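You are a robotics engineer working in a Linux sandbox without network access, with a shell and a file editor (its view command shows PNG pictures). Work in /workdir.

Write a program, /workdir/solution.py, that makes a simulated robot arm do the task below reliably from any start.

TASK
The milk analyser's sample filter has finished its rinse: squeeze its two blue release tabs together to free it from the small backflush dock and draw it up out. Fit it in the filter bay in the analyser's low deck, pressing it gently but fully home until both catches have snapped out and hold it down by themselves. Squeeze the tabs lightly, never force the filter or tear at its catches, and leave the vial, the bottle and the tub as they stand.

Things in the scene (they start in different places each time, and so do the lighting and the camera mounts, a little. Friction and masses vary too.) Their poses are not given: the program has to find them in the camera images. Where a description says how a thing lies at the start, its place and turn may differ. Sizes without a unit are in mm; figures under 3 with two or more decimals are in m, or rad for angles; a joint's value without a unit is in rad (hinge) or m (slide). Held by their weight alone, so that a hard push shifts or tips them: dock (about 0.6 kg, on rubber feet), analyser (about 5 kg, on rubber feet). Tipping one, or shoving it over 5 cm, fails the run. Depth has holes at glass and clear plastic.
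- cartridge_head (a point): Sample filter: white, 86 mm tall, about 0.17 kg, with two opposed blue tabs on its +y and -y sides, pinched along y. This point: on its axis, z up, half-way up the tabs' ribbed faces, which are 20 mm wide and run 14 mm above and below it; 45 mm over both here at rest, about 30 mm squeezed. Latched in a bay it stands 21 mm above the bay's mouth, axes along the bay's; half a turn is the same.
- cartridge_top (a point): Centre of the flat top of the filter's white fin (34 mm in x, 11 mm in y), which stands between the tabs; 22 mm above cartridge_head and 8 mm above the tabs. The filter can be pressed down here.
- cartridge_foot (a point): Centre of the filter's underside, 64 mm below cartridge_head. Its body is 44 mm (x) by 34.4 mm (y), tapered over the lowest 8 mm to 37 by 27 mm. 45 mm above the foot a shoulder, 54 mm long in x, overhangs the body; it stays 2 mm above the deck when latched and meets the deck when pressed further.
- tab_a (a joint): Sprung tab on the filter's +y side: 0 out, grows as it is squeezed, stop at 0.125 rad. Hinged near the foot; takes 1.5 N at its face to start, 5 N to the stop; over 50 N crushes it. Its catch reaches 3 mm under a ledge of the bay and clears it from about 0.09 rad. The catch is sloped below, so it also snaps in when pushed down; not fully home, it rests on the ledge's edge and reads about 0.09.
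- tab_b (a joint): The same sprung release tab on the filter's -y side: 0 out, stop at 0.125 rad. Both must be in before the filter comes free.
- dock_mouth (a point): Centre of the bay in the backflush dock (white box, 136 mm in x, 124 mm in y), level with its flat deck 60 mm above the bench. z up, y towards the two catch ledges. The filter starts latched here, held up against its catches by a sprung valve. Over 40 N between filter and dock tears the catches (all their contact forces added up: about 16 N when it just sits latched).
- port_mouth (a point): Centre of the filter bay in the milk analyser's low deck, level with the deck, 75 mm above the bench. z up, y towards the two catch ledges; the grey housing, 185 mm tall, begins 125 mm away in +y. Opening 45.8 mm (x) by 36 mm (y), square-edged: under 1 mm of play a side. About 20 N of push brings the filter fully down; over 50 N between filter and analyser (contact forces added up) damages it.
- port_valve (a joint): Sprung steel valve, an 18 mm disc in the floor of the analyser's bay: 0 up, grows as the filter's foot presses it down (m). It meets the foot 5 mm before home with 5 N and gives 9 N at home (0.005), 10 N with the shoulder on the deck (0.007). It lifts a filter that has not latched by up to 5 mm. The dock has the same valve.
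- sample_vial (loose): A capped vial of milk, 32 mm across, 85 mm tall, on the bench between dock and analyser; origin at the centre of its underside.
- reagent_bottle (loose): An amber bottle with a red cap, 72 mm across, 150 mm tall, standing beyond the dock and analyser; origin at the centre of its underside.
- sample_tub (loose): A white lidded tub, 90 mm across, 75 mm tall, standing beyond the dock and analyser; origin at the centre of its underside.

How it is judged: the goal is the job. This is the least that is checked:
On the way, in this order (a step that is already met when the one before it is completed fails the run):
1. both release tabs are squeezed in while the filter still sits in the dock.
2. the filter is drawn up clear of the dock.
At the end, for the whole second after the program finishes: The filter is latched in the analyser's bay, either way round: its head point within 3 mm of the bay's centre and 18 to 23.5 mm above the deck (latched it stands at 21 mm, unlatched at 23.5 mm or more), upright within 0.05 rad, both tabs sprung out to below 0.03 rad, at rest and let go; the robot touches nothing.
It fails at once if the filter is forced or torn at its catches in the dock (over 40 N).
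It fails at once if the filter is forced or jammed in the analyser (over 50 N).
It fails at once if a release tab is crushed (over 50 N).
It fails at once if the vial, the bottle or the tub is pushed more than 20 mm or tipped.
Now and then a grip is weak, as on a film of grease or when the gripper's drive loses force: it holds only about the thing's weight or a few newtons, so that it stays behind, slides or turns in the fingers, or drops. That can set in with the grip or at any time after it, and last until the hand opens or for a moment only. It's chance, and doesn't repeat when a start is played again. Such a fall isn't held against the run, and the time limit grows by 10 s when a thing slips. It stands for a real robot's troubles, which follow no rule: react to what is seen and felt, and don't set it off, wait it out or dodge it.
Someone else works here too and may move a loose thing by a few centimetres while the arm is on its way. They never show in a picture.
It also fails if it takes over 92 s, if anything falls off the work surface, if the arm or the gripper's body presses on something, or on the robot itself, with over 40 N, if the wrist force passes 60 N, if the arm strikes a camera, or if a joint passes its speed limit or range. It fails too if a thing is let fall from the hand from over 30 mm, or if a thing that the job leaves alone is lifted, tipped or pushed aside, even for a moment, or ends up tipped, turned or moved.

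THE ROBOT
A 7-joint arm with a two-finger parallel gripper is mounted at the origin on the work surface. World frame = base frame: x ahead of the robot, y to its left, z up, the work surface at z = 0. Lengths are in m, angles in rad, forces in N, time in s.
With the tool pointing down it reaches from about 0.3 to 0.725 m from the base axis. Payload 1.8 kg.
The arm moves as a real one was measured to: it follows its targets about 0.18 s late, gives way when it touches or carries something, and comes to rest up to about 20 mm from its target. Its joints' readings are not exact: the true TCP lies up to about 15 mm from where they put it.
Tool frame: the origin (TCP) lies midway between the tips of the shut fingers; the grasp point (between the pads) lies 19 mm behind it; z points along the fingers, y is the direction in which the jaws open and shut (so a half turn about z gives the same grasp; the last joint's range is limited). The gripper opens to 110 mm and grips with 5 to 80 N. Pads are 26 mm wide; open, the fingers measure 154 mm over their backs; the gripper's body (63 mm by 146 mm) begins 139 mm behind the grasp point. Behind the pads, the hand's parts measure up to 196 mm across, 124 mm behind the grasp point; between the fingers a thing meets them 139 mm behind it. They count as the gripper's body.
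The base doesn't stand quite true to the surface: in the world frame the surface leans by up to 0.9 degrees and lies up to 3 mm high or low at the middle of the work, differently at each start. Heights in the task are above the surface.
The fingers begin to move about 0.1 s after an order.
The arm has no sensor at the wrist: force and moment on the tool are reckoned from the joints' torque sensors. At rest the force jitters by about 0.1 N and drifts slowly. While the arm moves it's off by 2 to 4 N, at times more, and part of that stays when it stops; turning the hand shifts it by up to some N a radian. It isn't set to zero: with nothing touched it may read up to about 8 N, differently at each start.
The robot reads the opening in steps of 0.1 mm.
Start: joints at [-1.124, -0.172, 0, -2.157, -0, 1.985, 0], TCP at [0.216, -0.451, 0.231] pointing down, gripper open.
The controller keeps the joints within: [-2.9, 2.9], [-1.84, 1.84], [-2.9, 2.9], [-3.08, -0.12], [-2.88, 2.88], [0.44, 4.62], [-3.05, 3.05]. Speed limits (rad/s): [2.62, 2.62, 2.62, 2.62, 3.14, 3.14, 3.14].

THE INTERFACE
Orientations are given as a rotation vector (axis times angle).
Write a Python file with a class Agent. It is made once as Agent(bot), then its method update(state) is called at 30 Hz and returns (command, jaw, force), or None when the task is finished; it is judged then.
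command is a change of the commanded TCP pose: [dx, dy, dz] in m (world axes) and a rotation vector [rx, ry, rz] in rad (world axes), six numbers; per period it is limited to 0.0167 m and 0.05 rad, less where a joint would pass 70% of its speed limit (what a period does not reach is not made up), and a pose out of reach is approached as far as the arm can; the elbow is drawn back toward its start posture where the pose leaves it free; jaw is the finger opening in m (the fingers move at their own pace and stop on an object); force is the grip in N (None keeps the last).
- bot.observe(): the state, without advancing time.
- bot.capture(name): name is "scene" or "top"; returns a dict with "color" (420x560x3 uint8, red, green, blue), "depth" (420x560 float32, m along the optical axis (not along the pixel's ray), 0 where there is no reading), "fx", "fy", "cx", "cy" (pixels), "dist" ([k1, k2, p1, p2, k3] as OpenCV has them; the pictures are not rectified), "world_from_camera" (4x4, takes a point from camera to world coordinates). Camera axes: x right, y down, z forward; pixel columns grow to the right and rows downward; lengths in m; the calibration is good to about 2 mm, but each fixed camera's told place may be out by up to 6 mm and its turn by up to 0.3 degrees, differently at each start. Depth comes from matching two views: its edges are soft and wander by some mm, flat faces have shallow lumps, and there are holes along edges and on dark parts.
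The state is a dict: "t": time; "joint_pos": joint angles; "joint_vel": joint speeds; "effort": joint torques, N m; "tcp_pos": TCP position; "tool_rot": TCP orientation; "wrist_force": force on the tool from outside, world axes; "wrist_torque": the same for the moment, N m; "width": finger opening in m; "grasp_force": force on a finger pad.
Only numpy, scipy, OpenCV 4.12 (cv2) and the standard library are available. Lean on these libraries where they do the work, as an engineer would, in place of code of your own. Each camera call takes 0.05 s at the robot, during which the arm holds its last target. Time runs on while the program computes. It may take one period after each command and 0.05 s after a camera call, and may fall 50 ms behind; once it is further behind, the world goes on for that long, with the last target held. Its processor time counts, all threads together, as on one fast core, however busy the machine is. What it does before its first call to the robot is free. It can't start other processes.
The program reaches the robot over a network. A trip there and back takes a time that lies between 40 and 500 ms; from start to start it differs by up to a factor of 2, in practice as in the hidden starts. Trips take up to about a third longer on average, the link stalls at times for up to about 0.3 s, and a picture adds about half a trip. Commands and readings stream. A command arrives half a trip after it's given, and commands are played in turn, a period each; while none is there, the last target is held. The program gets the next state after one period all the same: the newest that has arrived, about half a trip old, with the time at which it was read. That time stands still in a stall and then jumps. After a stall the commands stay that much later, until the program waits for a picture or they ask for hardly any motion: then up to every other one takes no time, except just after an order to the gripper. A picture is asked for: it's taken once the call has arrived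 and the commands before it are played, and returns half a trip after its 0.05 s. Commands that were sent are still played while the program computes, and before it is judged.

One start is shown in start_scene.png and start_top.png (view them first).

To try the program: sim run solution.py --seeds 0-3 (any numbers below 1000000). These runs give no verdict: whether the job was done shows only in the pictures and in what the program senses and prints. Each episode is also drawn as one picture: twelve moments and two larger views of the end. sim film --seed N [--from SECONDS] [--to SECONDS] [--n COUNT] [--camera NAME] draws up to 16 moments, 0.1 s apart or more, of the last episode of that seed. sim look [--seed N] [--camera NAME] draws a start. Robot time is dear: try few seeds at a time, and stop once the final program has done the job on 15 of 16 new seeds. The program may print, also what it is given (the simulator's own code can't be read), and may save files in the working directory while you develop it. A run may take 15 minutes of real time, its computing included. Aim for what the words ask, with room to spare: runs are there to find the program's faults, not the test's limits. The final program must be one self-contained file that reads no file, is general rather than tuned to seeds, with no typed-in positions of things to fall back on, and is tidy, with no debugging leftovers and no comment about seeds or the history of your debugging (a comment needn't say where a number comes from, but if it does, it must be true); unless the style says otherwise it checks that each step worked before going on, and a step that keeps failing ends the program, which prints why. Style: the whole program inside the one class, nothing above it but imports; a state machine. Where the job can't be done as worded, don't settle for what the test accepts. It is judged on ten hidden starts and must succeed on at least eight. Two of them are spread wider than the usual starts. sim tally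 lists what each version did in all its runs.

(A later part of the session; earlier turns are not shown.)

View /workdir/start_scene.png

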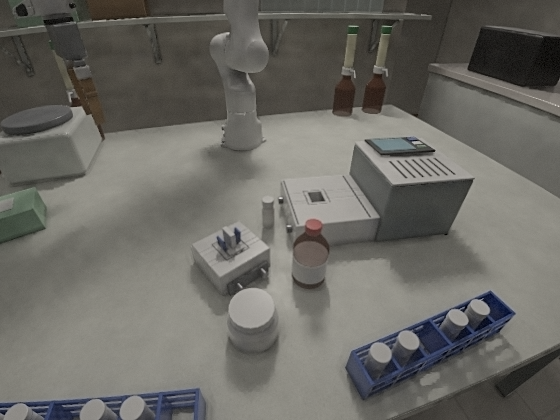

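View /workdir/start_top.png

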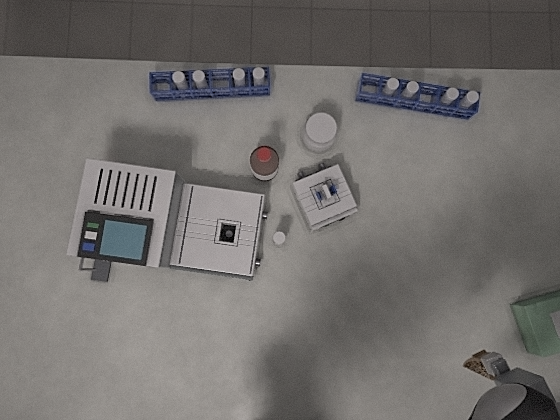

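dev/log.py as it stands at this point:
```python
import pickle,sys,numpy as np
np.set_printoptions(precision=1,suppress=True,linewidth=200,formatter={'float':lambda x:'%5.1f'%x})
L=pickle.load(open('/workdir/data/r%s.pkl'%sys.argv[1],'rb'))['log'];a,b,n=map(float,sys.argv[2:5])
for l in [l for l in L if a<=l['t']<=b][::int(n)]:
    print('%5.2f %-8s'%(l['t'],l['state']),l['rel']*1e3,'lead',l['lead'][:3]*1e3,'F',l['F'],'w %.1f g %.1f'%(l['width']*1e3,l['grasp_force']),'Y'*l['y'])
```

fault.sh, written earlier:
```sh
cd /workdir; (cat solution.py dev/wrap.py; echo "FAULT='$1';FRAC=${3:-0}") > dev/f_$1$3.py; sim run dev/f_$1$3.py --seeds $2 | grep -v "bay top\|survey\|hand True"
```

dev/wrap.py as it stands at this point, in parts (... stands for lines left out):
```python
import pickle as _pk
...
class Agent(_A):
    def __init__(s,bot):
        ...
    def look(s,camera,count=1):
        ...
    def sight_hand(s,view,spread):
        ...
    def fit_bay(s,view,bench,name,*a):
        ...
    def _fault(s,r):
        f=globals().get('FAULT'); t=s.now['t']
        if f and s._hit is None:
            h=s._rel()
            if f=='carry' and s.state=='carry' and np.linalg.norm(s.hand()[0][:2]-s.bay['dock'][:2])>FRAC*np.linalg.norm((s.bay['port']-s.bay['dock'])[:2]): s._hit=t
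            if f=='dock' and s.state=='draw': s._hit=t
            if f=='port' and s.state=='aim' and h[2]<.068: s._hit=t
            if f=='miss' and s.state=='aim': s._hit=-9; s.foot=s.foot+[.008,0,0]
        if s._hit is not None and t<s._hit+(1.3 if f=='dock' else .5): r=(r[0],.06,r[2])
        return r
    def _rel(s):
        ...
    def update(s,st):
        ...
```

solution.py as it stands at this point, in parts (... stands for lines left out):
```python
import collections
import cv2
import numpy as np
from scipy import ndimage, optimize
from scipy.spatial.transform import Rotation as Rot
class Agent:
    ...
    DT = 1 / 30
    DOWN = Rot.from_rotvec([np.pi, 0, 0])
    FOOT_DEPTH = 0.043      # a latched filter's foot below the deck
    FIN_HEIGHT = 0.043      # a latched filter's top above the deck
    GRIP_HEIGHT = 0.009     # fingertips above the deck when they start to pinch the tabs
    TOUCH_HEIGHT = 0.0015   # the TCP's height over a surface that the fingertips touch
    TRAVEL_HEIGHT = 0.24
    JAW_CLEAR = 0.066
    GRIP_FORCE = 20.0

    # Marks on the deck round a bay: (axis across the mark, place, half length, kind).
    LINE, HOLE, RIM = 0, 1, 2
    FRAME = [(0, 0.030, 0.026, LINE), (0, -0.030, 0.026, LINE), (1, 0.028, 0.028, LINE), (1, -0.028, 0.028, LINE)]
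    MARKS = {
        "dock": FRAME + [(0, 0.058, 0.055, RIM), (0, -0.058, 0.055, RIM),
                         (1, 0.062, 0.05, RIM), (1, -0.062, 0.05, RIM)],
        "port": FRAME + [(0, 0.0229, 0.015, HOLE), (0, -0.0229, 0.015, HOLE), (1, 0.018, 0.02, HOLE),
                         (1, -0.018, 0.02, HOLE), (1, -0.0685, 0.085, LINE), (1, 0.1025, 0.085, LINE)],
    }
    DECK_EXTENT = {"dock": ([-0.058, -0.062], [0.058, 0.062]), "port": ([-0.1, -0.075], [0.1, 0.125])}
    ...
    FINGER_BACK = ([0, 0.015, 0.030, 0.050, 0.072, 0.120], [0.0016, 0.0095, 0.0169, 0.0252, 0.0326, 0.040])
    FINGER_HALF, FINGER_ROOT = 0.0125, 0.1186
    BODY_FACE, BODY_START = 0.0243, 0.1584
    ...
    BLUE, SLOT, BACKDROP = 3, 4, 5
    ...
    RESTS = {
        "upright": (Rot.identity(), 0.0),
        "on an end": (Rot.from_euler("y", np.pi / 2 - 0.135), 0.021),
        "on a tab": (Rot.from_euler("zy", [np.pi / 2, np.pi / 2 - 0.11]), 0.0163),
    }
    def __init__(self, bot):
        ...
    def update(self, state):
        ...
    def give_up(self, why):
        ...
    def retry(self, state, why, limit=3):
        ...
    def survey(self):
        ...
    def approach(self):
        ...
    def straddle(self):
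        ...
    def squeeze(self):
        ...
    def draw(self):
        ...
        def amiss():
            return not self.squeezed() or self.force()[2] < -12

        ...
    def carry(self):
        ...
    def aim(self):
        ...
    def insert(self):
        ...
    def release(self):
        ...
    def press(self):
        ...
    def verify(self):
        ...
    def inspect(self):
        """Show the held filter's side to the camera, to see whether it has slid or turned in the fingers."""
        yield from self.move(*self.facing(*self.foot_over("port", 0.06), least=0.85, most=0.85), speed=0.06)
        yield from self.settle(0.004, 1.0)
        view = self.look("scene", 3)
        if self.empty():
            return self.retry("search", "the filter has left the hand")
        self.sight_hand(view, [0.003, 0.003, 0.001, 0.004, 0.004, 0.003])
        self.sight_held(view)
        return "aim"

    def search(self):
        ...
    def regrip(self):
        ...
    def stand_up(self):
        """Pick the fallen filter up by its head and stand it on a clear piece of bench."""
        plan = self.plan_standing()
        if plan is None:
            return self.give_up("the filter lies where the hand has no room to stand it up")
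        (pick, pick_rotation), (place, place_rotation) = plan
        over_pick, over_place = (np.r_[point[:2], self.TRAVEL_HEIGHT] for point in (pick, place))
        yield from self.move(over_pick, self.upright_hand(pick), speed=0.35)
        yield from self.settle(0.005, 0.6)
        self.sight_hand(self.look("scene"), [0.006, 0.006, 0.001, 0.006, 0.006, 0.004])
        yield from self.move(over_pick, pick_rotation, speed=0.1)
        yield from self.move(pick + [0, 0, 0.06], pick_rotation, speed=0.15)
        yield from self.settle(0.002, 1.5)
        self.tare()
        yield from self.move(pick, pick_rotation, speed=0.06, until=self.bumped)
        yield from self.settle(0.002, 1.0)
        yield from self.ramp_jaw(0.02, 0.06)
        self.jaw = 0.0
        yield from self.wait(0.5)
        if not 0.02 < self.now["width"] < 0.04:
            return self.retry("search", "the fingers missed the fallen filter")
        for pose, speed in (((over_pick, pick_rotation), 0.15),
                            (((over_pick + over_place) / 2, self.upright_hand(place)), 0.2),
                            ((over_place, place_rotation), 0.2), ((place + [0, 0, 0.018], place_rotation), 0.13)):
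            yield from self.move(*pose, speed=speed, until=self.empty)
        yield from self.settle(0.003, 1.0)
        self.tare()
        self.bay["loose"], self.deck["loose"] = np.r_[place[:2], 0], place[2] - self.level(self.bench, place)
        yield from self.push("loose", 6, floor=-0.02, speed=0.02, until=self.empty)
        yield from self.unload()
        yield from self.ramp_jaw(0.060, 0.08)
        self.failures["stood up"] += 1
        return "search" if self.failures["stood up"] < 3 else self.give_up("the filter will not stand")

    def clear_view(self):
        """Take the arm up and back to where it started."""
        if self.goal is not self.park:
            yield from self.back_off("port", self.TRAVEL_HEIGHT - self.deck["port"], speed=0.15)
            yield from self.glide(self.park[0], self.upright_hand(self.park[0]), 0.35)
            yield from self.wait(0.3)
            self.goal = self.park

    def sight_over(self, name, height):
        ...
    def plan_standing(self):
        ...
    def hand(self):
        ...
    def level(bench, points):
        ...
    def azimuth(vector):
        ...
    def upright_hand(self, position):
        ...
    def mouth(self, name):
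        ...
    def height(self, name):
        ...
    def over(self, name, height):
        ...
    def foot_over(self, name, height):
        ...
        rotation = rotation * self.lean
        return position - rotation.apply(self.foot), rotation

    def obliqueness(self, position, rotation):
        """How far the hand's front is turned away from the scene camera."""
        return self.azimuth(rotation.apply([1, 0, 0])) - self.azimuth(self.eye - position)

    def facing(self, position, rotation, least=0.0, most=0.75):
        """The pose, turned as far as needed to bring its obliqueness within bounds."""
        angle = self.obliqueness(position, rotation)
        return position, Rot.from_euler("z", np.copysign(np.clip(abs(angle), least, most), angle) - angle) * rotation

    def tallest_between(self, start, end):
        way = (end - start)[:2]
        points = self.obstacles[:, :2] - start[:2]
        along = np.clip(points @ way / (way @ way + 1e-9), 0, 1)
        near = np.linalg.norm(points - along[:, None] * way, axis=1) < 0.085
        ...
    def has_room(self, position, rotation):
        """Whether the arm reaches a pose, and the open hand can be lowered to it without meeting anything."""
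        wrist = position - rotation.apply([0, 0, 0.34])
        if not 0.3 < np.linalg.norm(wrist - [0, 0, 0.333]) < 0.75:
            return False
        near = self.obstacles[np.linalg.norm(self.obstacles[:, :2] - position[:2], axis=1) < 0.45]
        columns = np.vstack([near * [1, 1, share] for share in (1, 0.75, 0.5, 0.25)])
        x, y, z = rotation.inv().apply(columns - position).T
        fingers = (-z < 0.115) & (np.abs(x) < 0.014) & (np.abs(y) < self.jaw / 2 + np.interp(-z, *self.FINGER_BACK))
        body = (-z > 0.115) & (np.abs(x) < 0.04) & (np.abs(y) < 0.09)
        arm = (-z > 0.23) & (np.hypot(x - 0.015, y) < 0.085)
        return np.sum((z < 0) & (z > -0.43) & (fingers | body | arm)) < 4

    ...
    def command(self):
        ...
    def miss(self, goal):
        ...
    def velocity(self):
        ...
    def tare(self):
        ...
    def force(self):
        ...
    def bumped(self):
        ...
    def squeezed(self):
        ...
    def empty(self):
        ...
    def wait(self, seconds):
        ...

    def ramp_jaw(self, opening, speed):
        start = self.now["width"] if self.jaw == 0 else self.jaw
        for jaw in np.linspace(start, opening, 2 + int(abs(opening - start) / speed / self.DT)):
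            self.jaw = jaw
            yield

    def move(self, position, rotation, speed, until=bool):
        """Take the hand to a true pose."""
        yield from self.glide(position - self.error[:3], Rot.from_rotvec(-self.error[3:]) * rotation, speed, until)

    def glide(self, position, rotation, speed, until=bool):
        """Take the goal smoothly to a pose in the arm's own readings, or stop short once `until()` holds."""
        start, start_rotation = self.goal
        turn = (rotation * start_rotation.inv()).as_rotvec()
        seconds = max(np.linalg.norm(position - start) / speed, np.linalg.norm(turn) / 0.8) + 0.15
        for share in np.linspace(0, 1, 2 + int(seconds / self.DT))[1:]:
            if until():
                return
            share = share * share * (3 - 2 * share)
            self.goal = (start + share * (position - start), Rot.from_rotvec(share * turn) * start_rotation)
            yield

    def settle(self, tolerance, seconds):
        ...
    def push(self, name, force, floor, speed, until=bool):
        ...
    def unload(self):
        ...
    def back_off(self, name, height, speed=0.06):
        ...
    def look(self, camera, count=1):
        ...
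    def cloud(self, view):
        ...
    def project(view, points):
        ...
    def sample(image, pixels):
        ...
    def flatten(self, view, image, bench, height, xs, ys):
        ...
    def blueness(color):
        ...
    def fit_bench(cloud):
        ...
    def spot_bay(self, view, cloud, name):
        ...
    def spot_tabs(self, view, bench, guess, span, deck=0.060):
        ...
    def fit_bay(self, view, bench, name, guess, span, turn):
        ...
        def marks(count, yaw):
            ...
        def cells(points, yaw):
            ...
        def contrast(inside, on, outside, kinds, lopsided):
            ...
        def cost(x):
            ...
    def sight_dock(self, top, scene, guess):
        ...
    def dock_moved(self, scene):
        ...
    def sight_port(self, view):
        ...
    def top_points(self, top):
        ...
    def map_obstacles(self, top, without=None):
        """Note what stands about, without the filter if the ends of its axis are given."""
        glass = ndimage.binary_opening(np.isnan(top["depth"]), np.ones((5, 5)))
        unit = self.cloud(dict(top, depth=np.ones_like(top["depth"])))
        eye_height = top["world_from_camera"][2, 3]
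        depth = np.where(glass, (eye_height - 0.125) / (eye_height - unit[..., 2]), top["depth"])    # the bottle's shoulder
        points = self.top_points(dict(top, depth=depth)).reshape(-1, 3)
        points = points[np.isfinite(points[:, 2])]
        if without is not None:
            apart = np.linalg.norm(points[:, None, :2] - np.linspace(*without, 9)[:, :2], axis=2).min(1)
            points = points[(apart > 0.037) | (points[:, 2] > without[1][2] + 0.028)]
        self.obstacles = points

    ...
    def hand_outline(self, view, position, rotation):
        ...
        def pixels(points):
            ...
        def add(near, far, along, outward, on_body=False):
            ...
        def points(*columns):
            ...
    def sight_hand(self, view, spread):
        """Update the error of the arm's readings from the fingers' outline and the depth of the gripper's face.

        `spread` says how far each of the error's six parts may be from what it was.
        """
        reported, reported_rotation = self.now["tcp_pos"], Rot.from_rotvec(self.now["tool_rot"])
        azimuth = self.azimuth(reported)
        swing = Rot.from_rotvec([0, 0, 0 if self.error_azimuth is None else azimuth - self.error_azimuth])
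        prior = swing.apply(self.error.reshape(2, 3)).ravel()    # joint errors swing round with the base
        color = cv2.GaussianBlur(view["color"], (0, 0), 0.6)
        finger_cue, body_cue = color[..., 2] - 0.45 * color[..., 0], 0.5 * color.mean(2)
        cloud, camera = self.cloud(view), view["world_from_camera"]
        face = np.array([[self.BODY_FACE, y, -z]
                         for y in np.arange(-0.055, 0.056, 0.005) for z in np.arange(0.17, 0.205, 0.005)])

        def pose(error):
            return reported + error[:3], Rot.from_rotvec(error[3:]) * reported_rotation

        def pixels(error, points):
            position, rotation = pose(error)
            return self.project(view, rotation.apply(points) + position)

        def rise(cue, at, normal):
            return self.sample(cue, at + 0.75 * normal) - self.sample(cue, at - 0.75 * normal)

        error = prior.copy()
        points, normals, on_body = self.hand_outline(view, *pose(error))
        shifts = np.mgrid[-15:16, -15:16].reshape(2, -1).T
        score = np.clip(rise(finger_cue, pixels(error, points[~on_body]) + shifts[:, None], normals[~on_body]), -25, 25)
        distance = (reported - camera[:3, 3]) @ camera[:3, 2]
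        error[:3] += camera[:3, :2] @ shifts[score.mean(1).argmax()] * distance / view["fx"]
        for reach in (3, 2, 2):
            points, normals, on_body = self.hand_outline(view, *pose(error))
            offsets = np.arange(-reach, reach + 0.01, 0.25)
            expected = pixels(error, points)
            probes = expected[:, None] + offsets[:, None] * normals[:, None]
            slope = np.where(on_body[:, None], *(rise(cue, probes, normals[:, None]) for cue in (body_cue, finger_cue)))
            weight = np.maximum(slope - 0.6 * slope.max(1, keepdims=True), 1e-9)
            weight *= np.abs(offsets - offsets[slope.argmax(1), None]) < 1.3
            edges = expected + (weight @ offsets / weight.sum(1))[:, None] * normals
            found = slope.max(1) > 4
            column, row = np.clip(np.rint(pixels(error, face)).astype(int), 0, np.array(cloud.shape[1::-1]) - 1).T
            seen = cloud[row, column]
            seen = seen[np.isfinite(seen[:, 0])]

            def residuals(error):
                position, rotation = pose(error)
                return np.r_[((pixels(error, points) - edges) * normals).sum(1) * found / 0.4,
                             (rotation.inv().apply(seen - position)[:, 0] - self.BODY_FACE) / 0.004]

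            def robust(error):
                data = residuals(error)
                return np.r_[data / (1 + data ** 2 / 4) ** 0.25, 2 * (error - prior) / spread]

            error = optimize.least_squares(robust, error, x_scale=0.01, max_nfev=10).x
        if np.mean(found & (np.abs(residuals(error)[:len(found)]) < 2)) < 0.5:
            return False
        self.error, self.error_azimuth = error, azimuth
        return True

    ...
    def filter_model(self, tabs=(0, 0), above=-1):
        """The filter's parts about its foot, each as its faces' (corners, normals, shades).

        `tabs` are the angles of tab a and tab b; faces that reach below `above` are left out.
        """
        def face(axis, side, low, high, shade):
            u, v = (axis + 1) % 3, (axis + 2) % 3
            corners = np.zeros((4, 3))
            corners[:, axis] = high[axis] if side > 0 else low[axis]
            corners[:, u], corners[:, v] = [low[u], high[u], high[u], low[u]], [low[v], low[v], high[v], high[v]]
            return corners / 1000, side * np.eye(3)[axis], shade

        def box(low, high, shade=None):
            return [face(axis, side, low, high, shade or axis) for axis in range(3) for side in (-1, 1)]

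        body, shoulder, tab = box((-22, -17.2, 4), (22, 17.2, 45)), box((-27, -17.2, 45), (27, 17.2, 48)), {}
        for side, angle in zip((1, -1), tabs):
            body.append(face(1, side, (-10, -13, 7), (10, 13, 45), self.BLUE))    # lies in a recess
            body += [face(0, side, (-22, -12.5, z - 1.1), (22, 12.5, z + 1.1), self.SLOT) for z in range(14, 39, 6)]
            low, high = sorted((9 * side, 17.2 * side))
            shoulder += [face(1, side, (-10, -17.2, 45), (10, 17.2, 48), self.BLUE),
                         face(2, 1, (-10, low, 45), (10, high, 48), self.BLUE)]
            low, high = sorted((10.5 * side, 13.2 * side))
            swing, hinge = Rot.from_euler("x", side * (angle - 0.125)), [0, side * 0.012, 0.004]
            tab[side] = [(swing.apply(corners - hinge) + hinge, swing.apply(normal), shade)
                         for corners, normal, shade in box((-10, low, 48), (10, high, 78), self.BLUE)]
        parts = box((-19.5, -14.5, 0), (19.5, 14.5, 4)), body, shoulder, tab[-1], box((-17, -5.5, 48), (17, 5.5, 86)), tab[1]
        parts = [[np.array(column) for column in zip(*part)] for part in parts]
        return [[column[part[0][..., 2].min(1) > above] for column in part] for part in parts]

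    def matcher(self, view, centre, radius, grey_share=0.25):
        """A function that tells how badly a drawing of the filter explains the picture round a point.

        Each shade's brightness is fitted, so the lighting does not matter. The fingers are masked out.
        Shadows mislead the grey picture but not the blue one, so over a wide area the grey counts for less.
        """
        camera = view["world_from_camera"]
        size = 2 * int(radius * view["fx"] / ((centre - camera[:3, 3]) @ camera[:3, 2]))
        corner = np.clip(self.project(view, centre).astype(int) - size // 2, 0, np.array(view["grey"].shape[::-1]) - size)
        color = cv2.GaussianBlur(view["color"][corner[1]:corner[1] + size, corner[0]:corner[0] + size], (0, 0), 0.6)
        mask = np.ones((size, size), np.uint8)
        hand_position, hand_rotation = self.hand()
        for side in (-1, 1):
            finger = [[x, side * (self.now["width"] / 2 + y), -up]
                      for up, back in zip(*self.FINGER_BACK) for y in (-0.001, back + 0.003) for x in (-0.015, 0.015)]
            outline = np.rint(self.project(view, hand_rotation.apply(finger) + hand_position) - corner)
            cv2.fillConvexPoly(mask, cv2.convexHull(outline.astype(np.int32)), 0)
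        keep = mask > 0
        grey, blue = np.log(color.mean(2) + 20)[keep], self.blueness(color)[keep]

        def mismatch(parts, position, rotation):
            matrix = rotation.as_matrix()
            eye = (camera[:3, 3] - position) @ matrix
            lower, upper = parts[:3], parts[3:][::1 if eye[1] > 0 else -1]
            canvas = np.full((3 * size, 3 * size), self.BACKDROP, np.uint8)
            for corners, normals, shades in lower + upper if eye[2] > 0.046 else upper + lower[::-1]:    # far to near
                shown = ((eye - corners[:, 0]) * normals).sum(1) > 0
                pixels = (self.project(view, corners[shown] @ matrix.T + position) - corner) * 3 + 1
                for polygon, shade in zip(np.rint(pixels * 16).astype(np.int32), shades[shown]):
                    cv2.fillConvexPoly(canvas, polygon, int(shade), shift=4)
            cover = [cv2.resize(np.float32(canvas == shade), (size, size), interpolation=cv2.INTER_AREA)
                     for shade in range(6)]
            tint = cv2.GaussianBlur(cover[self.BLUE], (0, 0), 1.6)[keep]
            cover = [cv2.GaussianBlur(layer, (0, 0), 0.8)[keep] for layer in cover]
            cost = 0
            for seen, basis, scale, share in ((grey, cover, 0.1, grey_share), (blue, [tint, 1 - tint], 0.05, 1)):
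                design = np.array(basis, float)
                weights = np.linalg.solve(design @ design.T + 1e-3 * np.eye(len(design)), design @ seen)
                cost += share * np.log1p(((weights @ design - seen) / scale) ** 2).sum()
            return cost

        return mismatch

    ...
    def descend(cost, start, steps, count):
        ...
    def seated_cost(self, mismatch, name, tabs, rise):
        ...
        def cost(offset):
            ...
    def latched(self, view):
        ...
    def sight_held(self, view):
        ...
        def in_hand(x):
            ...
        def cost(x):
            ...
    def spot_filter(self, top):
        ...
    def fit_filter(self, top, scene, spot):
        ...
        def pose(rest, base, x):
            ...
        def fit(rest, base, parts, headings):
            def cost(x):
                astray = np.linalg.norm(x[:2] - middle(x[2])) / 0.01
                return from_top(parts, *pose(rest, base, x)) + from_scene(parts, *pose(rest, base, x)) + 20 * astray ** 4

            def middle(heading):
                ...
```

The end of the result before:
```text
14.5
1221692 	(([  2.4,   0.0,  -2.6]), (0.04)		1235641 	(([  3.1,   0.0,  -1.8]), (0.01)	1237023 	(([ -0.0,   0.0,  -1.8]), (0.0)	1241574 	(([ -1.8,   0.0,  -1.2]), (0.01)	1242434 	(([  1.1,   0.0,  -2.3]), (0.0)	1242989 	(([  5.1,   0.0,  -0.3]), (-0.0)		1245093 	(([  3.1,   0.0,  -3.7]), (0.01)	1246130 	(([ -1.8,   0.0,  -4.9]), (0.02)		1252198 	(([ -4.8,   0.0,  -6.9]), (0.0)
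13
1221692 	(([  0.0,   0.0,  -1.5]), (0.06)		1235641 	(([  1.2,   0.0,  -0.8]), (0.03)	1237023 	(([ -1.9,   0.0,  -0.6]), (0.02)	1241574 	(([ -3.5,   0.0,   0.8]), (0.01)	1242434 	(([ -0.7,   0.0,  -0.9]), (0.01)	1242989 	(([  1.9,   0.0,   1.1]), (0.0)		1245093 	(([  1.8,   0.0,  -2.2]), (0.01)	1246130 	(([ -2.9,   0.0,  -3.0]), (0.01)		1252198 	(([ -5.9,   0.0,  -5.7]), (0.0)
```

```bash
cd /workdir; python3 - <<'E'
s=open('solution.py').read()
def rep(a,b,n=None):
    global s
    assert a in s,a
    s=s.replace(a,b)
rep("(-10, -13, 7), (10, 13, 45)","(-10, -14, 7), (10, 14, 45)")
rep("GRIP_FORCE = 20.0","GRIP_FORCE = 15.0")
rep("self.force()[2] < -12","self.force()[2] < -9")
rep('''        if self.goal is not self.park:
''','''        if np.linalg.norm(self.goal[0] - self.park[0]) > 0.01:
''')
rep('''            yield from self.glide(self.park[0], self.upright_hand(self.park[0]), 0.35)
            yield from self.wait(0.3)
            self.goal = self.park
''','''            yield from self.glide(*self.park, 0.35)
            yield from self.wait(0.3)
''')
rep('''or stop short once `until()` holds."""
        start, start_rotation = self.goal
        turn = (rotation * start_rotation.inv()).as_rotvec()
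        seconds = max(np.linalg.norm(position - start) / speed, np.linalg.norm(turn) / 0.8) + 0.15
''','''or stop short once `until()` holds.

        The turn is split into the base's swing and the rest, so the last joint never takes the way round its limit.
        """
        start, start_rotation = self.goal
        swing = np.array([0, 0, self.azimuth(position) - self.azimuth(start)])
        turn = (Rot.from_rotvec(-swing) * rotation * start_rotation.inv()).as_rotvec()
        seconds = max(np.linalg.norm(position - start) / speed, np.linalg.norm([turn, turn + swing], axis=1).max() / 0.8)
''')
rep("2 + int(seconds / self.DT))[1:]:\n            if until():","6 + int(seconds / self.DT))[1:]:\n            if until():")
rep("            self.goal = (start + share * (position - start), Rot.from_rotvec(share * turn) * start_rotation)\n","""            turned = Rot.from_rotvec(share * swing) * Rot.from_rotvec(share * turn)
            self.goal = (start + share * (position - start), turned * start_rotation)
""")
rep("until=bool","until=lambda: False")
rep('''        self.failures["stood up"] += 1
        return "search" if self.failures["stood up"] < 3 else self.give_up("the filter will not stand")
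''','''        return self.retry("search", "the filter had to be stood up", 2)
''')
rep('''    def facing(self, position, rotation, least=0.0, most=0.75):
        """The pose, turned as far as needed to bring its obliqueness within bounds."""
        angle = self.obliqueness(position, rotation)
        return position, Rot.from_euler("z", np.copysign(np.clip(abs(angle), least, most), angle) - angle) * rotation
''','''    def facing(self, position, rotation, wanted=None):
        """The pose turned to a wanted obliqueness, or else only as far as sighting the hand needs."""
        angle = self.obliqueness(position, rotation)
        if wanted is None:
            wanted = min(abs(angle), 0.75 / (1 + self.failures["the hand is not to be seen"]))
        return position, Rot.from_euler("z", np.copysign(wanted, angle) - angle) * rotation
''')
rep("least=0.85, most=0.85","0.85")
rep('''    # joint errors swing round with the base
''','''    # joint errors swing round with the base
        self.error, self.error_azimuth = prior, azimuth
''')
rep("        self.error, self.error_azimuth = error, azimuth\n","        self.error = error\n")
open('solution.py','w').write(s)
s=open('dev/wrap.py').read()
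s=s.replace("s.foot+[.008,0,0]","s.foot+[-.010,0,0]").replace("        if s._hit is not None and","""            if f=='slide' and s.state=='aim': s._hit=-9; s._sl=2
        if getattr(s,'_sl',0): s._sl-=1; r=(r[0],.06,r[2])
        if s._hit is not None and""")
open('dev/wrap.py','w').write(s)
E
python3 dev/log.py 1245093 51 56 5 | cut -c1-140; bash dev/fault.sh miss 39 & bash dev/fault.sh slide 40; wait
```

```text
51.02 press    [  1.2  -0.6  63.1   1.1   3.1   1.2] lead [ -0.6   3.3   4.5] F [ -0.2   0.8   0.5] w 2.0 g 0.0 
51.19 press    [  0.5  -0.6  60.9   0.9   6.8   1.3] lead [ -0.9   3.9   4.5] F [  0.3  -0.7   0.3] w 2.0 g 0.0 
51.36 press    [ -0.2  -0.5  58.8   0.8  10.2   1.6] lead [ -0.9   4.6   4.5] F [ -0.1  -0.4  -0.1] w 2.0 g 0.0 
51.52 press    [ -0.9   0.0  56.9   0.6  13.4   2.6] lead [ -0.8   4.8   4.5] F [  0.8   1.7  -1.6] w 2.0 g 0.0 
51.59 press    [ -1.2   0.3  56.1   0.5  14.6   3.2] lead [ -0.6   4.8   4.5] F [  0.9   1.5  -1.4] w 2.0 g 0.0 
51.84 press    [ -1.2   1.4  52.7   0.8  12.6   5.0] lead [ -0.3   4.6   4.5] F [  0.0   1.4   0.2] w 2.0 g 0.0 
52.02 press    [ -1.1   1.5  51.8   1.0  11.5   5.2] lead [  0.5   4.1   4.5] F [ -0.1  -0.0   2.9] w 2.0 g 1.0 
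52.19 press    [ -0.9   1.5  51.5   1.0  10.6   5.2] lead [  1.4   3.2   4.5] F [ -0.4  -0.5   4.4] w 2.0 g 2.0 
52.36 press    [ -0.7   1.6  51.3   1.1   9.8   5.2] lead [  1.8   2.3   4.5] F [ -1.3  -0.4   5.6] w 2.0 g 2.7 
52.51 press    [ -0.6   1.5  51.2   1.1   9.2   5.1] lead [  2.1   1.8   4.5] F [ -2.7  -0.6   6.7] w 2.0 g 3.2 Y
52.69 press    [ -0.4   1.4  51.2   1.1   8.5   4.9] lead [  1.4   1.8   4.5] F [ -2.8  -0.2   7.7] w 2.0 g 3.5 Y
52.86 press    [ -0.4   1.3  51.0   1.2   7.4   4.8] lead [  0.7   1.8   4.5] F [ -3.0   0.3   7.6] w 2.0 g 3.9 Y
53.02 press    [  0.0   1.2  50.7   1.4   4.3   4.6] lead [  0.1   1.8   4.5] F [ -2.7   1.1   8.2] w 2.0 g 4.4 Y
53.19 press    [ -0.1   1.2  49.6   1.6   2.2   4.6] lead [ -0.4   1.8   4.5] F [ -2.5   0.8   9.3] w 2.0 g 4.7 Y
53.36 press    [ -0.2   1.2  48.1   1.7   0.3   4.7] lead [ -1.0   1.8   4.5] F [ -2.5   0.5   9.7] w 2.0 g 5.2 Y
53.52 press    [ -0.3   1.2  46.9   1.9  -1.3   4.7] lead [ -1.6   1.8   4.5] F [ -3.5  -0.2  10.3] w 2.0 g 5.2 Y
53.69 press    [ -0.6   1.1  44.3   2.1  -3.8   4.6] lead [ -2.3   1.8   4.5] F [ -3.1   0.4  10.8] w 2.0 g 6.6 Y
53.86 press    [ -0.7   1.2  44.1   2.2  -5.3   4.7] lead [ -4.1   1.8   4.5] F [ -4.6  -0.1  14.0] w 2.0 g 7.1 Y
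54.02 press    [ -0.8   1.2  43.9   2.4  -6.9   4.8] lead [ -5.6   1.8   4.5] F [ -5.0  -0.4  15.7] w 2.0 g 7.3 Y
54.19 press    [ -1.6   1.4  43.3   2.5  -8.8   5.1] lead [ -7.3   1.8   4.5] F [ -4.8  -1.1  15.5] w 2.0 g 7.9 Y
54.35 press    [ -1.9   1.4  43.1   2.7 -12.1   5.3] lead [ -8.8   1.8   4.5] F [ -4.4  -0.4  15.7] w 2.0 g 8.1 Y
54.52 press    [ -2.1   1.5  43.0   3.0 -15.8   5.4] lead [-10.2   1.8   4.5] F [ -4.4   0.5  17.4] w 2.0 g 8.3 Y
54.69 press    [ -2.3   1.6  42.9   3.3 -19.3   5.5] lead [-11.9   1.8   4.5] F [ -4.9  -0.4  18.8] w 2.0 g 8.6 Y
54.85 press    [ -2.3   1.6  42.9   3.5 -22.4   5.6] lead [ -9.8   2.1   4.5] F [ -3.8  -1.2  18.5] w 2.0 g 8.6 Y
55.02 press    [ -2.4   1.7  42.9   3.7 -25.7   5.7] lead [ -6.5   2.5   4.5] F [ -3.5  -1.8  19.2] w 2.0 g 8.5 Y
55.19 press    [ -2.4   1.6  43.2   3.8 -26.5   5.7] lead [ -3.0   2.9   4.5] F [ -2.9  -1.4  16.5] w 2.0 g 7.1 Y
55.36 press    [ -2.3   1.6  43.5   3.8 -27.1   5.6] lead [  0.3   3.2   4.5] F [ -3.0  -1.3  14.2] w 2.0 g 5.8 Y
55.51 press    [ -2.0   1.6  43.8   3.8 -27.6   5.6] lead [  2.6   3.1   7.0] F [ -3.4  -1.8  11.5] w 2.0 g 4.7 
55.67 press    [ -2.0   1.5  45.1   3.6 -25.8   5.4] lead [  3.4   2.3   7.0] F [ -3.5   0.2   8.1] w 2.0 g 3.4 
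55.84 press    [ -1.0   1.1  47.9   3.2 -23.7   4.7] lead [  4.1   1.7   7.0] F [ -0.8   0.0   0.1] w 2.0 g 0.0 
seed 40: ran (38.13 s, 0.84 s of it while the program computed)
  peaks (forces smoothed over 0.04 s; joint_speed as a share of its limit): {'wrist_N': 17.82, 'joint_speed': 0.17}
  printed:
    id 1233963
       bay scene port [507.7  66.3 131.1] 1.92 [ 6.1  8.7 -0.8]
       bay scene dock [ 527.7 -202.8 -432.6] 0.79 [ 0.1 -1.3  9.7]
    0.0 approach [-176.8 -357.8  164.2    8.6   -2.8 -681.7] w 110.5 [0. 0. 0.] 
    4.0 straddle [-10.7   6.8  78.2  23.   35.8   3.1] w 66.0 [ 1.8 -1.1 -0.8] 
    10.9 squeeze [-1.9 -1.7  9.7 -5.4 -2.1 -9.5] w 66.0 [ 0.2 -0.1  0.1] 
    12.6 draw [ -1.2  -0.9  14.5  -4.8  -4.  -11.2] w 27.8 [1.1 0.4 2.8] [ 1.  -0.  52.7]
    14.5 carry [ -2.9  -2.2  61.5  -8.9   3.2 -15.4] w 27.8 [-0.3  0.3 -1.2] [ 1.  -0.  52.7]
    16.8 aim [  1.8 -18.  107.    2.2   8.3 -62.7] w 27.8 [-0.1  1.3  0.1] [ 1.  -0.  52.7]
       bay scene port [507.8  66.3 131.3] 2.05 [ 0.1 -0.   0.3]
    23.1 insert [-1.1  0.4 60.7  6.2 -3.2  1.5] w 27.8 [0.3 0.6 0.3] [ 1.  -0.  52.7]
    26.2 release [-0.4 -0.1 16.3  1.8  5.  -0.4] w 27.8 [-0.4 -1.1  0. ] [ 1.  -0.  52.7]
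    28.5 press [  2.7  -0.6  61.1  -4.  -23.7  -2.3] w 66.0 [-1.   0.5  1.6] [ 1.  -0.  52.7]
    35.5 verify [ 3.2 -3.3 79.  -4.7 -6.7 -7.9] w 2.0 [0.9 0.6 0.4] [ 1.  -0.  52.7]
    The filter is latched in the analyser.
    35.9 None [-0.2 -0.6 98.2 -3.7  0.3 -5.7] w 2.0 [ 0.4  1.  -0.1] [ 1.  -0.  52.7]
seed 40 drawn, picture: /workdir/pics/film_36_40.png
1 run
seed 39: ran (54.91 s, 1.27 s of it while the program computed)
  peaks (forces smoothed over 0.04 s; joint_speed as a share of its limit): {'wrist_N': 16.66, 'joint_speed': 0.28}
  printed:
    id 1249904
       bay scene port [ 618.    84.2 -125.5] 1.82 [ 4.7  5.6 -4. ]
       bay scene dock [ 545.2 -260.3 -191.6] 1.08 [-4.6 -1.4  2.2]
    0.0 approach [-289.2 -247.1  181.3  -17.     6.6 -930.2] w 110.5 [-0.  0.  0.] 
    3.9 straddle [ -1.4  11.7  75.   28.5  14.5 -12.9] w 66.0 [-1.5  0.  -0.2] 
    11.2 squeeze [-1.8 -2.1  9.6 -1.8  1.3  4.1] w 66.0 [-0.3  0.  -0.3] 
    12.8 draw [-1.4 -0.  14.9  1.3 -0.1  0.9] w 27.8 [1.2 0.5 0.3] [ 1.4  0.  52.6]
    14.7 carry [-2.6 -2.1 55.3 -0.2  6.9 -2.8] w 27.8 [ 1.6 -1.9 -1.8] [ 1.4  0.  52.6]
    17.5 aim [-13.3 -33.  107.3  26.9   2.2  10.5] w 27.8 [-1.  -1.2 -2.1] [-8.6  0.  52.6]
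       bay scene port [ 618.    84.2 -126.2] 1.75 [-0.  -0.  -0.7]
    24.6 insert [ 8.  -0.5 59.9 -0.6 -2.7  0.1] w 27.8 [-0.  -0.1 -0.1] [-8.6  0.  52.6]
    In 'insert', the filter did not go into the bay; going to 'inspect'.
    27.2 inspect [11.9  1.3 55.   1.4 -9.1  0.8] w 27.8 [ 1.9  0.3 -1.7] [-8.6  0.  52.6]
    28.7 aim [  7.   -2.2 114.8   4.5   2.1 496.8] w 27.8 [ 1.1  2.1 -1.2] [ 0.1  0.  50.7]
       bay scene port [ 618.1   84.2 -126.3] 1.72 [ 0.1  0.  -0.2]
    38.3 insert [ 0.5  0.6 58.5 -1.  -5.5  0.3] w 27.8 [ 0.1  0.2 -0.1] [ 0.1  0.  50.7]
    42.5 release [ 0.4  0.6 14.6 -7.5 -6.3 10.8] w 27.8 [1.7 0.8 1.3] [ 0.1  0.  50.7]
    45.0 press [ -1.9  -1.   67.1  -5.3 -22.    8.4] w 66.0 [1.1 1.8 0.2] [ 0.1  0.  50.7]
    52.5 verify [ 3.4  1.4 87.3  0.2  3.3 -3.7] w 2.0 [-0.1  0.5  1.5] [ 0.1  0.  50.7]
    The filter is latched in the analyser.
    52.9 None [ 2.6  0.9 98.6  0.7  1.2 -4.2] w 2.0 [-0.2 -1.7  0.8] [ 0.1  0.  50.7]
seed 39 drawn, picture: /workdir/pics/film_35_39.png
1 run
```

```bash
cd /workdir; sed -i "s/s._hit=-9; s._sl=2/s._hit=-9; s.foot=s.foot-[0,0,.018]/" dev/wrap.py; bash dev/fault.sh slide 41; awk 'length>120{print FILENAME": "FNR": "length}' solution.py; wc -l solution.py; sed -n 95,330p solution.py
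```

```text
seed 41: ran (44.16 s, 0.87 s of it while the program computed)
  peaks (forces smoothed over 0.04 s; joint_speed as a share of its limit): {'wrist_N': 19.49, 'joint_speed': 0.25}; upsets: ['analyser was moved 15 mm at 9.5 s']
  printed:
    id 1219857
       bay scene port [493.9 151.5 -50. ] 1.57 [ 7.1 -3.4 -2.7]
       bay scene dock [ 539.9 -147.2  321. ] 0.96 [-1.1  0.2 -6.2]
    0.0 approach [ -405.5  -184.6   159.1    12.9    11.  -1451.1] w 110.5 [0. 0. 0.] 
    5.3 straddle [-2.2  5.  80.7 20.8 11.1 -6.4] w 66.0 [ 0.7 -1.6 -1.4] 
    13.1 squeeze [-2.1  0.4  9.6  1.9  3.4 -3.8] w 66.0 [-0.2  0.5 -0.1] 
    14.8 draw [-2.5  0.1 14.8  0.3  2.3 -5.4] w 27.8 [1.5 0.3 2.2] [ 2.6  0.  52.6]
    16.7 carry [-3.3  1.  60.8  2.7  9.8 -7.5] w 27.8 [-0.2  1.7  1.2] [ 2.6  0.  52.6]
    19.2 aim [  9.3 -26.8 111.7   0.2   3.9  55. ] w 27.8 [1.5 2.1 0.5] [ 2.6  0.  34.6]
       bay scene port [495.3 136.5 -48.9] 1.44 [  1.5 -15.    1.1]
    27.9 insert [-3.5 -0.4 40.8  2.2  5.8  1.8] w 27.8 [-0.3 -0.1  0.6] [ 2.6  0.  34.6]
    31.2 release [-1.5  0.9 10.8  1.8 -0.4 10.4] w 27.8 [-2.5  1.   9.4] [ 2.6  0.  34.6]
    33.6 press [  0.3  -0.2  59.4   1.  -14.6   9.1] w 66.0 [-1.2  1.   0. ] [ 2.6  0.  34.6]
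    41.6 verify [ 3.  -1.1 82.6 -0.5 -3.4 -6.1] w 2.0 [ 0.6 -0.3  0.2] [ 2.6  0.  34.6]
    The filter is latched in the analyser.
    42.0 None [ 0.3 -1.2 97.9 -2.3 -1.2 -4.6] w 2.0 [-0.7 -1.   0.7] [ 2.6  0.  34.6]
seed 41 drawn, picture: /workdir/pics/film_37_41.png
1 run
solution.py: 555: 121
solution.py: 720: 122
solution.py: 780: 124
solution.py: 918: 125
solution.py: 930: 122
solution.py: 1045: 121
1072 solution.py
                self.state = end.value
                if self.state is None:
                    return None
                self.step = getattr(self, self.state)()

    def give_up(self, why):
        print(f"Stopped in '{self.state}': {why}.")

    def retry(self, state, why, limit=3):
        self.failures[why] += 1
        if self.failures[why] > limit:
            return self.give_up(why)
        print(f"In '{self.state}', {why}; going to '{state}'.")
        return state

    # ------------------------------------------------------------------ the job's states

    def survey(self):
        """Find both bays from above, and tie the top camera's picture to the scene camera's."""
        yield from self.clear_view()
        top, scene = self.look("top", 3), self.look("scene", 2)
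        cloud = self.cloud(top)
        self.top_bench, self.bench = self.fit_bench(cloud), self.fit_bench(self.cloud(scene))
        self.eye = scene["world_from_camera"][:3, 3]
        guess = np.r_[self.spot_bay(top, cloud, "port"), 0]
        from_top, quality = self.fit_bay(top, self.top_bench, "port", guess, 0.009, 1.4)
        self.bay["port"] = from_top
        if quality < 1.0 or not self.sight_port(scene):
            return self.retry("survey", "the analyser's bay is not to be seen")
        self.top_shift = np.r_[self.bay["port"][:2] - from_top[:2], 0]
        if not self.sight_dock(top, scene, self.spot_bay(top, cloud, "dock")):
            return self.retry("survey", "the filter is not to be seen in the dock")
        self.map_obstacles(top)
        return "approach"

    def approach(self):
        """Hover over the dock and sight both it and the hand."""
        self.jaw = self.JAW_CLEAR
        yield from self.move(*self.facing(*self.over("dock", 0.14)), speed=0.3)
        yield from self.move(*self.facing(*self.over("dock", 0.085)), speed=0.08)
        yield from self.settle(0.004, 1.0)
        view = self.look("scene", 2)
        if self.dock_moved(view):
            return self.retry("survey", "the dock has moved")
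        if not self.sight_hand(view, [0.015] * 3 + [0.015, 0.012, 0.008]):
            return self.retry("approach", "the hand is not to be seen")
        return "straddle"

    def straddle(self):
        """Lower the open fingers round the tabs and feel for the deck, which fixes the hand's height."""
        yield from self.move(*self.over("dock", 0.065), speed=0.06)
        yield from self.settle(0.003, 1.5)
        if self.dock_moved(self.look("scene")):
            return self.retry("survey", "the dock has moved")
        self.tare()
        yield from self.move(*self.over("dock", 0.012), speed=0.05, until=self.bumped)
        yield from self.push("dock", 6, floor=-0.010, speed=0.015)
        height = self.height("dock") - self.TOUCH_HEIGHT
        if abs(height) > 0.007:
            yield from self.back_off("dock", 0.085)
            return self.retry("approach", "the fingers did not come down on the dock's deck")
        self.error[2] -= height
        if abs(self.obliqueness(*self.hand())) < 0.95:
            self.sight_hand(self.look("scene", 2), [0.004, 0.004, 0.0006, 0.006, 0.006, 0.004])
        yield from self.back_off("dock", self.GRIP_HEIGHT)
        yield from self.settle(0.0012, 2.0)
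        self.source = "dock"
        return "squeeze"

    def squeeze(self):
        """Pinch the tabs slowly, letting the hand centre itself on them."""
        self.tare()
        self.yielding = True
        start = self.height(self.source)
        yield from self.ramp_jaw(0.050, 0.08)
        yield from self.ramp_jaw(0.020, 0.025)
        self.jaw = 0.0
        for _ in self.wait(1.2):
            yield
            if self.squeezed() and abs(self.readings[0]["width"] - self.now["width"]) < 0.0003:
                break
        if not self.squeezed():
            return self.retry("search", "the tabs are not squeezed in")
        # The dock's valve pushes the freed filter up, and a sound grip passes that on to the arm.
        rise = self.height(self.source) - start
        if self.source == "dock" and rise < 0.0015 and self.force()[2] < 3:
            return self.retry("search", "the filter slid up between the fingers")
        position, rotation = self.hand()
        mouth, axes = self.mouth(self.source)
        self.foot = rotation.inv().apply(mouth + axes.apply([0, 0, rise - self.FOOT_DEPTH]) - position) * [1, 0, 1]
        self.lean = Rot.from_rotvec(((axes * self.DOWN).inv() * rotation).as_rotvec() * [0, 1, 0])
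        return "draw"

    def draw(self):
        """Draw the filter straight up, for as long as the tabs stay in and nothing holds it back."""
        def amiss():
            return not self.squeezed() or self.force()[2] < -9

        start, rotation = self.goal
        low = self.height(self.source)
        yield from self.glide(start + self.mouth(self.source)[1].apply([0, 0, 0.06]), rotation, 0.035, until=amiss)
        if amiss() and self.height(self.source) < low + 0.035:
            if self.now["width"] > 0.02:
                yield from self.push(self.source, 5, floor=low + 0.004, speed=0.03)
            return self.retry("search", "the filter did not come up with the hand")
        self.yielding = False
        return "carry"

    def carry(self):
        """Take the filter over whatever stands on the way to the analyser's bay."""
        start, end = self.mouth(self.source)[0], self.mouth("port")[0]
        height = max(self.tallest_between(start, end) + 0.035, end[2] + 0.045, start[2] + 0.02)
        for pose, speed in ((self.foot_over(self.source, height - start[2]), 0.1),
                            (self.facing(*self.foot_over("port", height - end[2])), 0.18)):
            yield from self.move(*pose, speed=speed, until=self.empty)
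        return self.retry("search", "the filter has left the hand") if self.empty() else "aim"

    def aim(self):
        """Sight the bay and the hand afresh, and line the foot up just above the mouth."""
        yield from self.move(*self.facing(*self.foot_over("port", 0.045)), speed=0.08)
        yield from self.settle(0.004, 1.0)
        self.tare()
        view = self.look("scene", 2)
        if self.empty():
            return self.retry("search", "the filter has left the hand")
        if not self.sight_port(view):
            return self.retry("aim", "the analyser's bay is not to be seen")
        if not self.sight_hand(view, [0.006, 0.006, 0.0008, 0.006, 0.006, 0.004]):
            return self.retry("aim", "the hand is not to be seen")
        yield from self.move(*self.foot_over("port", 0.040), speed=0.06)
        yield from self.move(*self.foot_over("port", 0.012), speed=0.04, until=self.bumped)
        yield from self.settle(0.0015, 2.5)
        if abs(self.obliqueness(*self.hand())) < 0.95:
            self.sight_hand(self.look("scene", 2), [0.002, 0.002, 0.0005, 0.003, 0.003, 0.002])
        yield from self.move(*self.foot_over("port", 0.008), speed=0.02, until=self.bumped)
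        yield from self.settle(0.001, 2.0)
        return "insert"

    def insert(self):
        """Lower the filter on to the valve, letting its tapered foot guide the hand."""
        if not self.bumped():
            self.tare()
        yield from self.push("port", 8, floor=self.foot[2] + 0.001, speed=0.012, until=self.empty)
        self.yielding = True
        yield from self.push("port", 8, floor=max(self.foot[2] - 0.036, 0.008), speed=0.02, until=self.empty)
        if self.empty():
            return self.retry("search", "the filter has left the hand")
        if self.height("port") > self.foot[2] - 0.020:
            yield from self.back_off("port", self.foot[2] + 0.03)
            return self.retry("inspect", "the filter did not go into the bay")
        return "release"

    def release(self):
        yield from self.wait(0.2)
        yield from self.unload()
        yield from self.ramp_jaw(self.JAW_CLEAR, 0.07)
        yield from self.wait(0.2)
        yield from self.back_off("port", self.FIN_HEIGHT + 0.03)
        return "press"

    def press(self):
        """Press the filter home by its fin, with the fingers shut."""
        self.jaw = 0.002
        yield from self.move(*self.over("port", self.FIN_HEIGHT + 0.022), speed=0.05)
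        yield from self.settle(0.0015, 2.0)
        self.tare()
        yield from self.push("port", 5, floor=self.FIN_HEIGHT + 0.008, speed=0.015)
        self.yielding = True
        force = 21 if self.failures["a catch has not snapped out"] else 18
        yield from self.push("port", force, floor=self.FIN_HEIGHT - 0.009, speed=0.018)
        yield from self.wait(0.2)
        yield from self.back_off("port", 0.10)
        return "verify"

    def verify(self):
        """See that the filter stands in the bay with both tabs out."""
        yield from self.wait(0.4)
        view = self.look("scene", 3)
        tabs = self.spot_tabs(view, self.bench, self.bay["port"], 0.06, self.deck["port"])
        if tabs is None or np.linalg.norm((tabs - self.bay["port"])[:2]) > 0.02:
            return self.retry("search", "the filter is not in the analyser's bay")
        if not self.latched(view):
            self.sight_port(view)
            self.sight_hand(view, [0.003, 0.003, 0.001, 0.004, 0.004, 0.003])
            return self.retry("press", "a catch has not snapped out")
        print("The filter is latched in the analyser.")
        return None

    # ------------------------------------------------------------------ states that recover

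    def inspect(self):
        """Show the held filter's side to the camera, to see whether it has slid or turned in the fingers."""
        yield from self.move(*self.facing(*self.foot_over("port", 0.06), 0.85), speed=0.06)
        yield from self.settle(0.004, 1.0)
        view = self.look("scene", 3)
        if self.empty():
            return self.retry("search", "the filter has left the hand")
        self.sight_hand(view, [0.003, 0.003, 0.001, 0.004, 0.004, 0.003])
        self.sight_held(view)
        return "aim"

    def search(self):
        """Clear the view, and find where and how the filter has come to rest."""
        self.jaw = self.JAW_CLEAR
        yield from self.wait(0.5)
        yield from self.clear_view()
        top, scene = self.look("top", 3), self.look("scene", 2)
        self.sight_port(scene)
        spot = self.spot_filter(top)
        if spot is None:
            return self.retry("search", "the filter is nowhere to be seen", 1)
        if np.linalg.norm((spot - self.bay["dock"])[:2]) < 0.03:
            self.sight_dock(top, scene, spot)
        rest, position, rotation = self.fit_filter(top, scene, spot)
        self.map_obstacles(top, (position, position + rotation.apply([0, 0, 0.086])))
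        print(f"The filter is {rest}.")
        if rest == "in the port":
            yield from self.sight_over("port", 0.09)
            return "press"
        if rest in ("upright", "in the dock"):
            yaw = rotation.as_euler("zyx")[0] - self.azimuth(position)
            self.bay["loose"] = np.r_[position[:2], (yaw + np.pi / 2) % np.pi - np.pi / 2 + self.azimuth(position)]
            self.deck["loose"] = position[2] - self.level(self.bench, position) + self.FOOT_DEPTH
            return "regrip"
        self.fallen = position, rotation
        self.jaw = 0.050 if rest == "on a tab" else 0.062    # across the fin, or across the tabs
        return "stand_up"

    def regrip(self):
        """Bring the open fingers round the tabs of the standing filter."""
        if not self.has_room(*self.over("loose", self.GRIP_HEIGHT)):
            return self.give_up("there is no room for the fingers round the filter")
        yield from self.sight_over("loose", 0.085)
        yield from self.move(*self.over("loose", 0.065), speed=0.06)
        yield from self.settle(0.002, 2.0)
        self.tare()
```

```bash
cd /workdir; python3 - <<'E'
s=open('solution.py').read()
def rep(a,b):
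    global s
    assert a in s,a
    s=s.replace(a,b)
rep('''just above the mouth."""
''','''just above the mouth."""
        def amiss():
            return self.bumped() or self.empty()

''')
rep('''("port", 0.040), speed=0.06)''','''("port", 0.040), speed=0.06, until=amiss)''')
rep('''("port", 0.012), speed=0.04, until=self.bumped)''','''("port", 0.012), speed=0.04, until=amiss)''')
rep('''("port", 0.008), speed=0.02, until=self.bumped)''','''("port", 0.008), speed=0.02, until=amiss)''')
rep('''        if self.empty():
            return self.retry("search", "the filter has left the hand")
        if self.height("port") >''','''        if self.now["width"] < 0.02:
            return self.retry("search", "the fingers have lost the tabs")
        if self.height("port") >''')
rep('''    def release(self):
''','''    def release(self):
        """Let go of the tabs and rise clear of them."""
''')
rep('''        seconds = max(np.linalg.norm(position - start) / speed, np.linalg.norm([turn, turn + swing], axis=1).max() / 0.8)
''','''        angle = max(np.linalg.norm(turn), np.linalg.norm(turn + swing))
        seconds = max(np.linalg.norm(position - start) / speed, angle / 0.8)
''')
rep('''        fingers = (-z < 0.115) & (np.abs(x) < 0.014) & (np.abs(y) < self.jaw / 2 + np.interp(-z, *self.FINGER_BACK))
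''','''        backs = self.jaw / 2 + np.interp(-z, *self.FINGER_BACK)
        fingers = (-z < 0.115) & (np.abs(x) < 0.014) & (np.abs(y) < backs)
''')
rep('''        depth = np.where(glass, (eye_height - 0.125) / (eye_height - unit[..., 2]), top["depth"])    # the bottle's shoulder
''','''        shoulder = (eye_height - 0.125) / (eye_height - unit[..., 2])    # glass is taken to be the bottle's shoulder
        depth = np.where(glass, shoulder, top["depth"])
''')
rep('''        parts = box((-19.5, -14.5, 0), (19.5, 14.5, 4)), body, shoulder, tab[-1], box((-17, -5.5, 48), (17, 5.5, 86)), tab[1]
''','''        foot, fin = box((-19.5, -14.5, 0), (19.5, 14.5, 4)), box((-17, -5.5, 48), (17, 5.5, 86))
        parts = foot, body, shoulder, tab[-1], fin, tab[1]
''')
rep('''        corner = np.clip(self.project(view, centre).astype(int) - size // 2, 0, np.array(view["grey"].shape[::-1]) - size)
''','''        last_corner = np.array(view["grey"].shape[::-1]) - size
        corner = np.clip(self.project(view, centre).astype(int) - size // 2, 0, last_corner)
''')
rep('''                return from_top(parts, *pose(rest, base, x)) + from_scene(parts, *pose(rest, base, x)) + 20 * astray ** 4
''','''                return sum(match(parts, *pose(rest, base, x)) for match in (from_top, from_scene)) + 20 * astray ** 4
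''')
open('solution.py','w').write(s)
E
awk 'length>120{print FNR": "$0}' solution.py; sed -n '/def fit_filter/,$p' solution.py
```

```text
726:             return np.maximum(np.where(kinds == self.LINE, line, np.where(kinds == self.HOLE, step, np.abs(step) / 2)), 0)
    def fit_filter(self, top, scene, spot):
        """How the filter near a spot of blue rests, and its foot's pose."""
        seen_from = top["world_from_camera"].copy()
        seen_from[:3, 3] += self.top_shift + [0, 0, self.level(self.bench - self.top_bench, spot)]
        from_top = self.matcher(dict(top, world_from_camera=seen_from), spot, 0.07)
        from_scene = self.matcher(scene, spot - [0, 0, 0.015], 0.075)
        support, sunk = self.level(self.bench, spot), None
        for name, (low, high) in self.DECK_EXTENT.items():
            mouth, axes = self.mouth(name)
            local = axes.inv().apply(spot - mouth)
            if np.all(local[:2] > low) and np.all(local[:2] < high):
                support, sunk = support + self.deck[name], name if np.linalg.norm(local[:2]) < 0.015 else None

        def pose(rest, base, x):
            """x is the place of the filter's middle, and its heading."""
            rotation = Rot.from_euler("z", x[2]) * self.RESTS[rest][0]
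            return np.r_[x[:2] - rotation.apply([0, 0, 0.045])[:2], base + self.RESTS[rest][1]], rotation

        def fit(rest, base, parts, headings):
            def cost(x):
                astray = np.linalg.norm(x[:2] - middle(x[2])) / 0.01
                return sum(match(parts, *pose(rest, base, x)) for match in (from_top, from_scene)) + 20 * astray ** 4

            def middle(heading):
                back = 0.015 if rest == "on an end" else 0    # there the blue shows mostly at the head
                return spot[:2] - back * np.array([np.cos(heading), np.sin(heading)])

            starts = [np.r_[middle(heading), heading] for heading in headings]
            fits = [self.descend(cost, start, [0.005, 0.005, 0.15], 55) for start in sorted(starts, key=cost)[:3]]
            return *min(fits, key=lambda fit: fit[1])[::-1], rest, base, parts

        whole = self.filter_model()
        fits = [fit(rest, support, whole, np.arange(0, np.pi if rest == "upright" else 2 * np.pi, np.pi / 8))
                for rest in self.RESTS]
        cost, x, rest, base, parts = min(fits, key=lambda fit: fit[0])
        if sunk:
            cases = ((0, 0), 0), ((0.09, 0.09), 0.005), ((0.02, 0.02), 0.012), ((0, 0), 0.02)
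            tabs, rise = min(cases, key=lambda case: self.seated_cost(from_scene, sunk, *case))
            parts_shown = self.filter_model(tabs, self.FOOT_DEPTH - rise)
            seated = fit("upright", support + rise - self.FOOT_DEPTH, parts_shown, [self.bay[sunk][2]])
            if seated[0] < cost:
                mouth, axes = self.mouth(sunk)
                return f"in the {sunk}", mouth + axes.apply([0, 0, rise - self.FOOT_DEPTH]), axes
        # The top camera has the last word along the scene camera's line of sight, the scene camera across it.
        x, _ = self.descend(lambda x: from_top(parts, *pose(rest, base, x)), x, [0.002, 0.002, 0.04], 40)
        sideways = self.azimuth(self.eye - spot) + np.pi / 2
        shifts = np.outer(np.arange(-7, 8) / 1000, [np.cos(sideways), np.sin(sideways), 0])
        x = x + min(shifts, key=lambda shift: from_scene(parts, *pose(rest, base, x + shift)) + 1e6 * shift @ shift)
        return rest, *pose(rest, base, x)
```

```bash
cd /workdir; python3 - <<'E'
s=open('solution.py').read()
a='''            return np.maximum(np.where(kinds == self.LINE, line, np.where(kinds == self.HOLE, step, np.abs(step) / 2)), 0)
'''
assert a in s
s=s.replace(a,'''            edge = np.where(kinds == self.HOLE, step, np.abs(step) / 2)
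            return np.maximum(np.where(kinds == self.LINE, line, edge), 0)
''')
open('solution.py','w').write(s)
E
sim run solution.py --seeds 100-107 | tee /tmp/o1 | grep -v drawn
```

```text
seed 100: ran (42.45 s, 0.82 s of it while the program computed)
  peaks (forces smoothed over 0.04 s; joint_speed as a share of its limit): {'wrist_N': 19.7, 'joint_speed': 0.31}
  printed:
    The filter is latched in the analyser.
seed 101: ran (39.98 s, 0.72 s of it while the program computed)
  peaks (forces smoothed over 0.04 s; joint_speed as a share of its limit): {'wrist_N': 17.23, 'joint_speed': 0.16}
  printed:
    The filter is latched in the analyser.
seed 102: ran (55.69 s, 1.05 s of it while the program computed)
  peaks (forces smoothed over 0.04 s; joint_speed as a share of its limit): {'wrist_N': 20.5, 'joint_speed': 0.21}; upsets: ['analyser was moved 26 mm at 17.2 s']
  printed:
    In 'insert', the filter did not go into the bay; going to 'inspect'.
    The filter is latched in the analyser.
seed 103: ran (41.22 s, 0.71 s of it while the program computed)
  peaks (forces smoothed over 0.04 s; joint_speed as a share of its limit): {'wrist_N': 20.14, 'joint_speed': 0.21}; upsets: ['analyser was moved 18 mm at 18.0 s']
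  printed:
    The filter is latched in the analyser.
seed 104: ran (54.81 s, 0.92 s of it while the program computed)
  peaks (forces smoothed over 0.04 s; joint_speed as a share of its limit): {'wrist_N': 18.99, 'joint_speed': 0.27}
  printed:
    In 'insert', the filter did not go into the bay; going to 'inspect'.
    The filter is latched in the analyser.
seed 105: ran (43.13 s, 0.73 s of it while the program computed)
  peaks (forces smoothed over 0.04 s; joint_speed as a share of its limit): {'wrist_N': 17.54, 'joint_speed': 0.19}; upsets: ['analyser was moved 29 mm at 18.2 s']
  printed:
    The filter is latched in the analyser.
seed 106: stopped at 92.01 s: out of time (92.01 s, 3.79 s of it while the program computed)
  peaks (forces smoothed over 0.04 s; joint_speed as a share of its limit): {'wrist_N': 23.04, 'joint_speed': 0.33}
  printed:
    In 'verify', the filter is not in the analyser's bay; going to 'search'.
    The filter is in the port.
    In 'verify', the filter is not in the analyser's bay; going to 'search'.
    The filter is in the port.
    In 'verify', the filter is not in the analyser's bay; going to 'search'.
    The filter is in the port.
seed 107: ran (37.91 s, 0.64 s of it while the program computed)
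  peaks (forces smoothed over 0.04 s; joint_speed as a share of its limit): {'wrist_N': 21.09, 'joint_speed': 0.25}
  printed:
    The filter is latched in the analyser.
8 run
```

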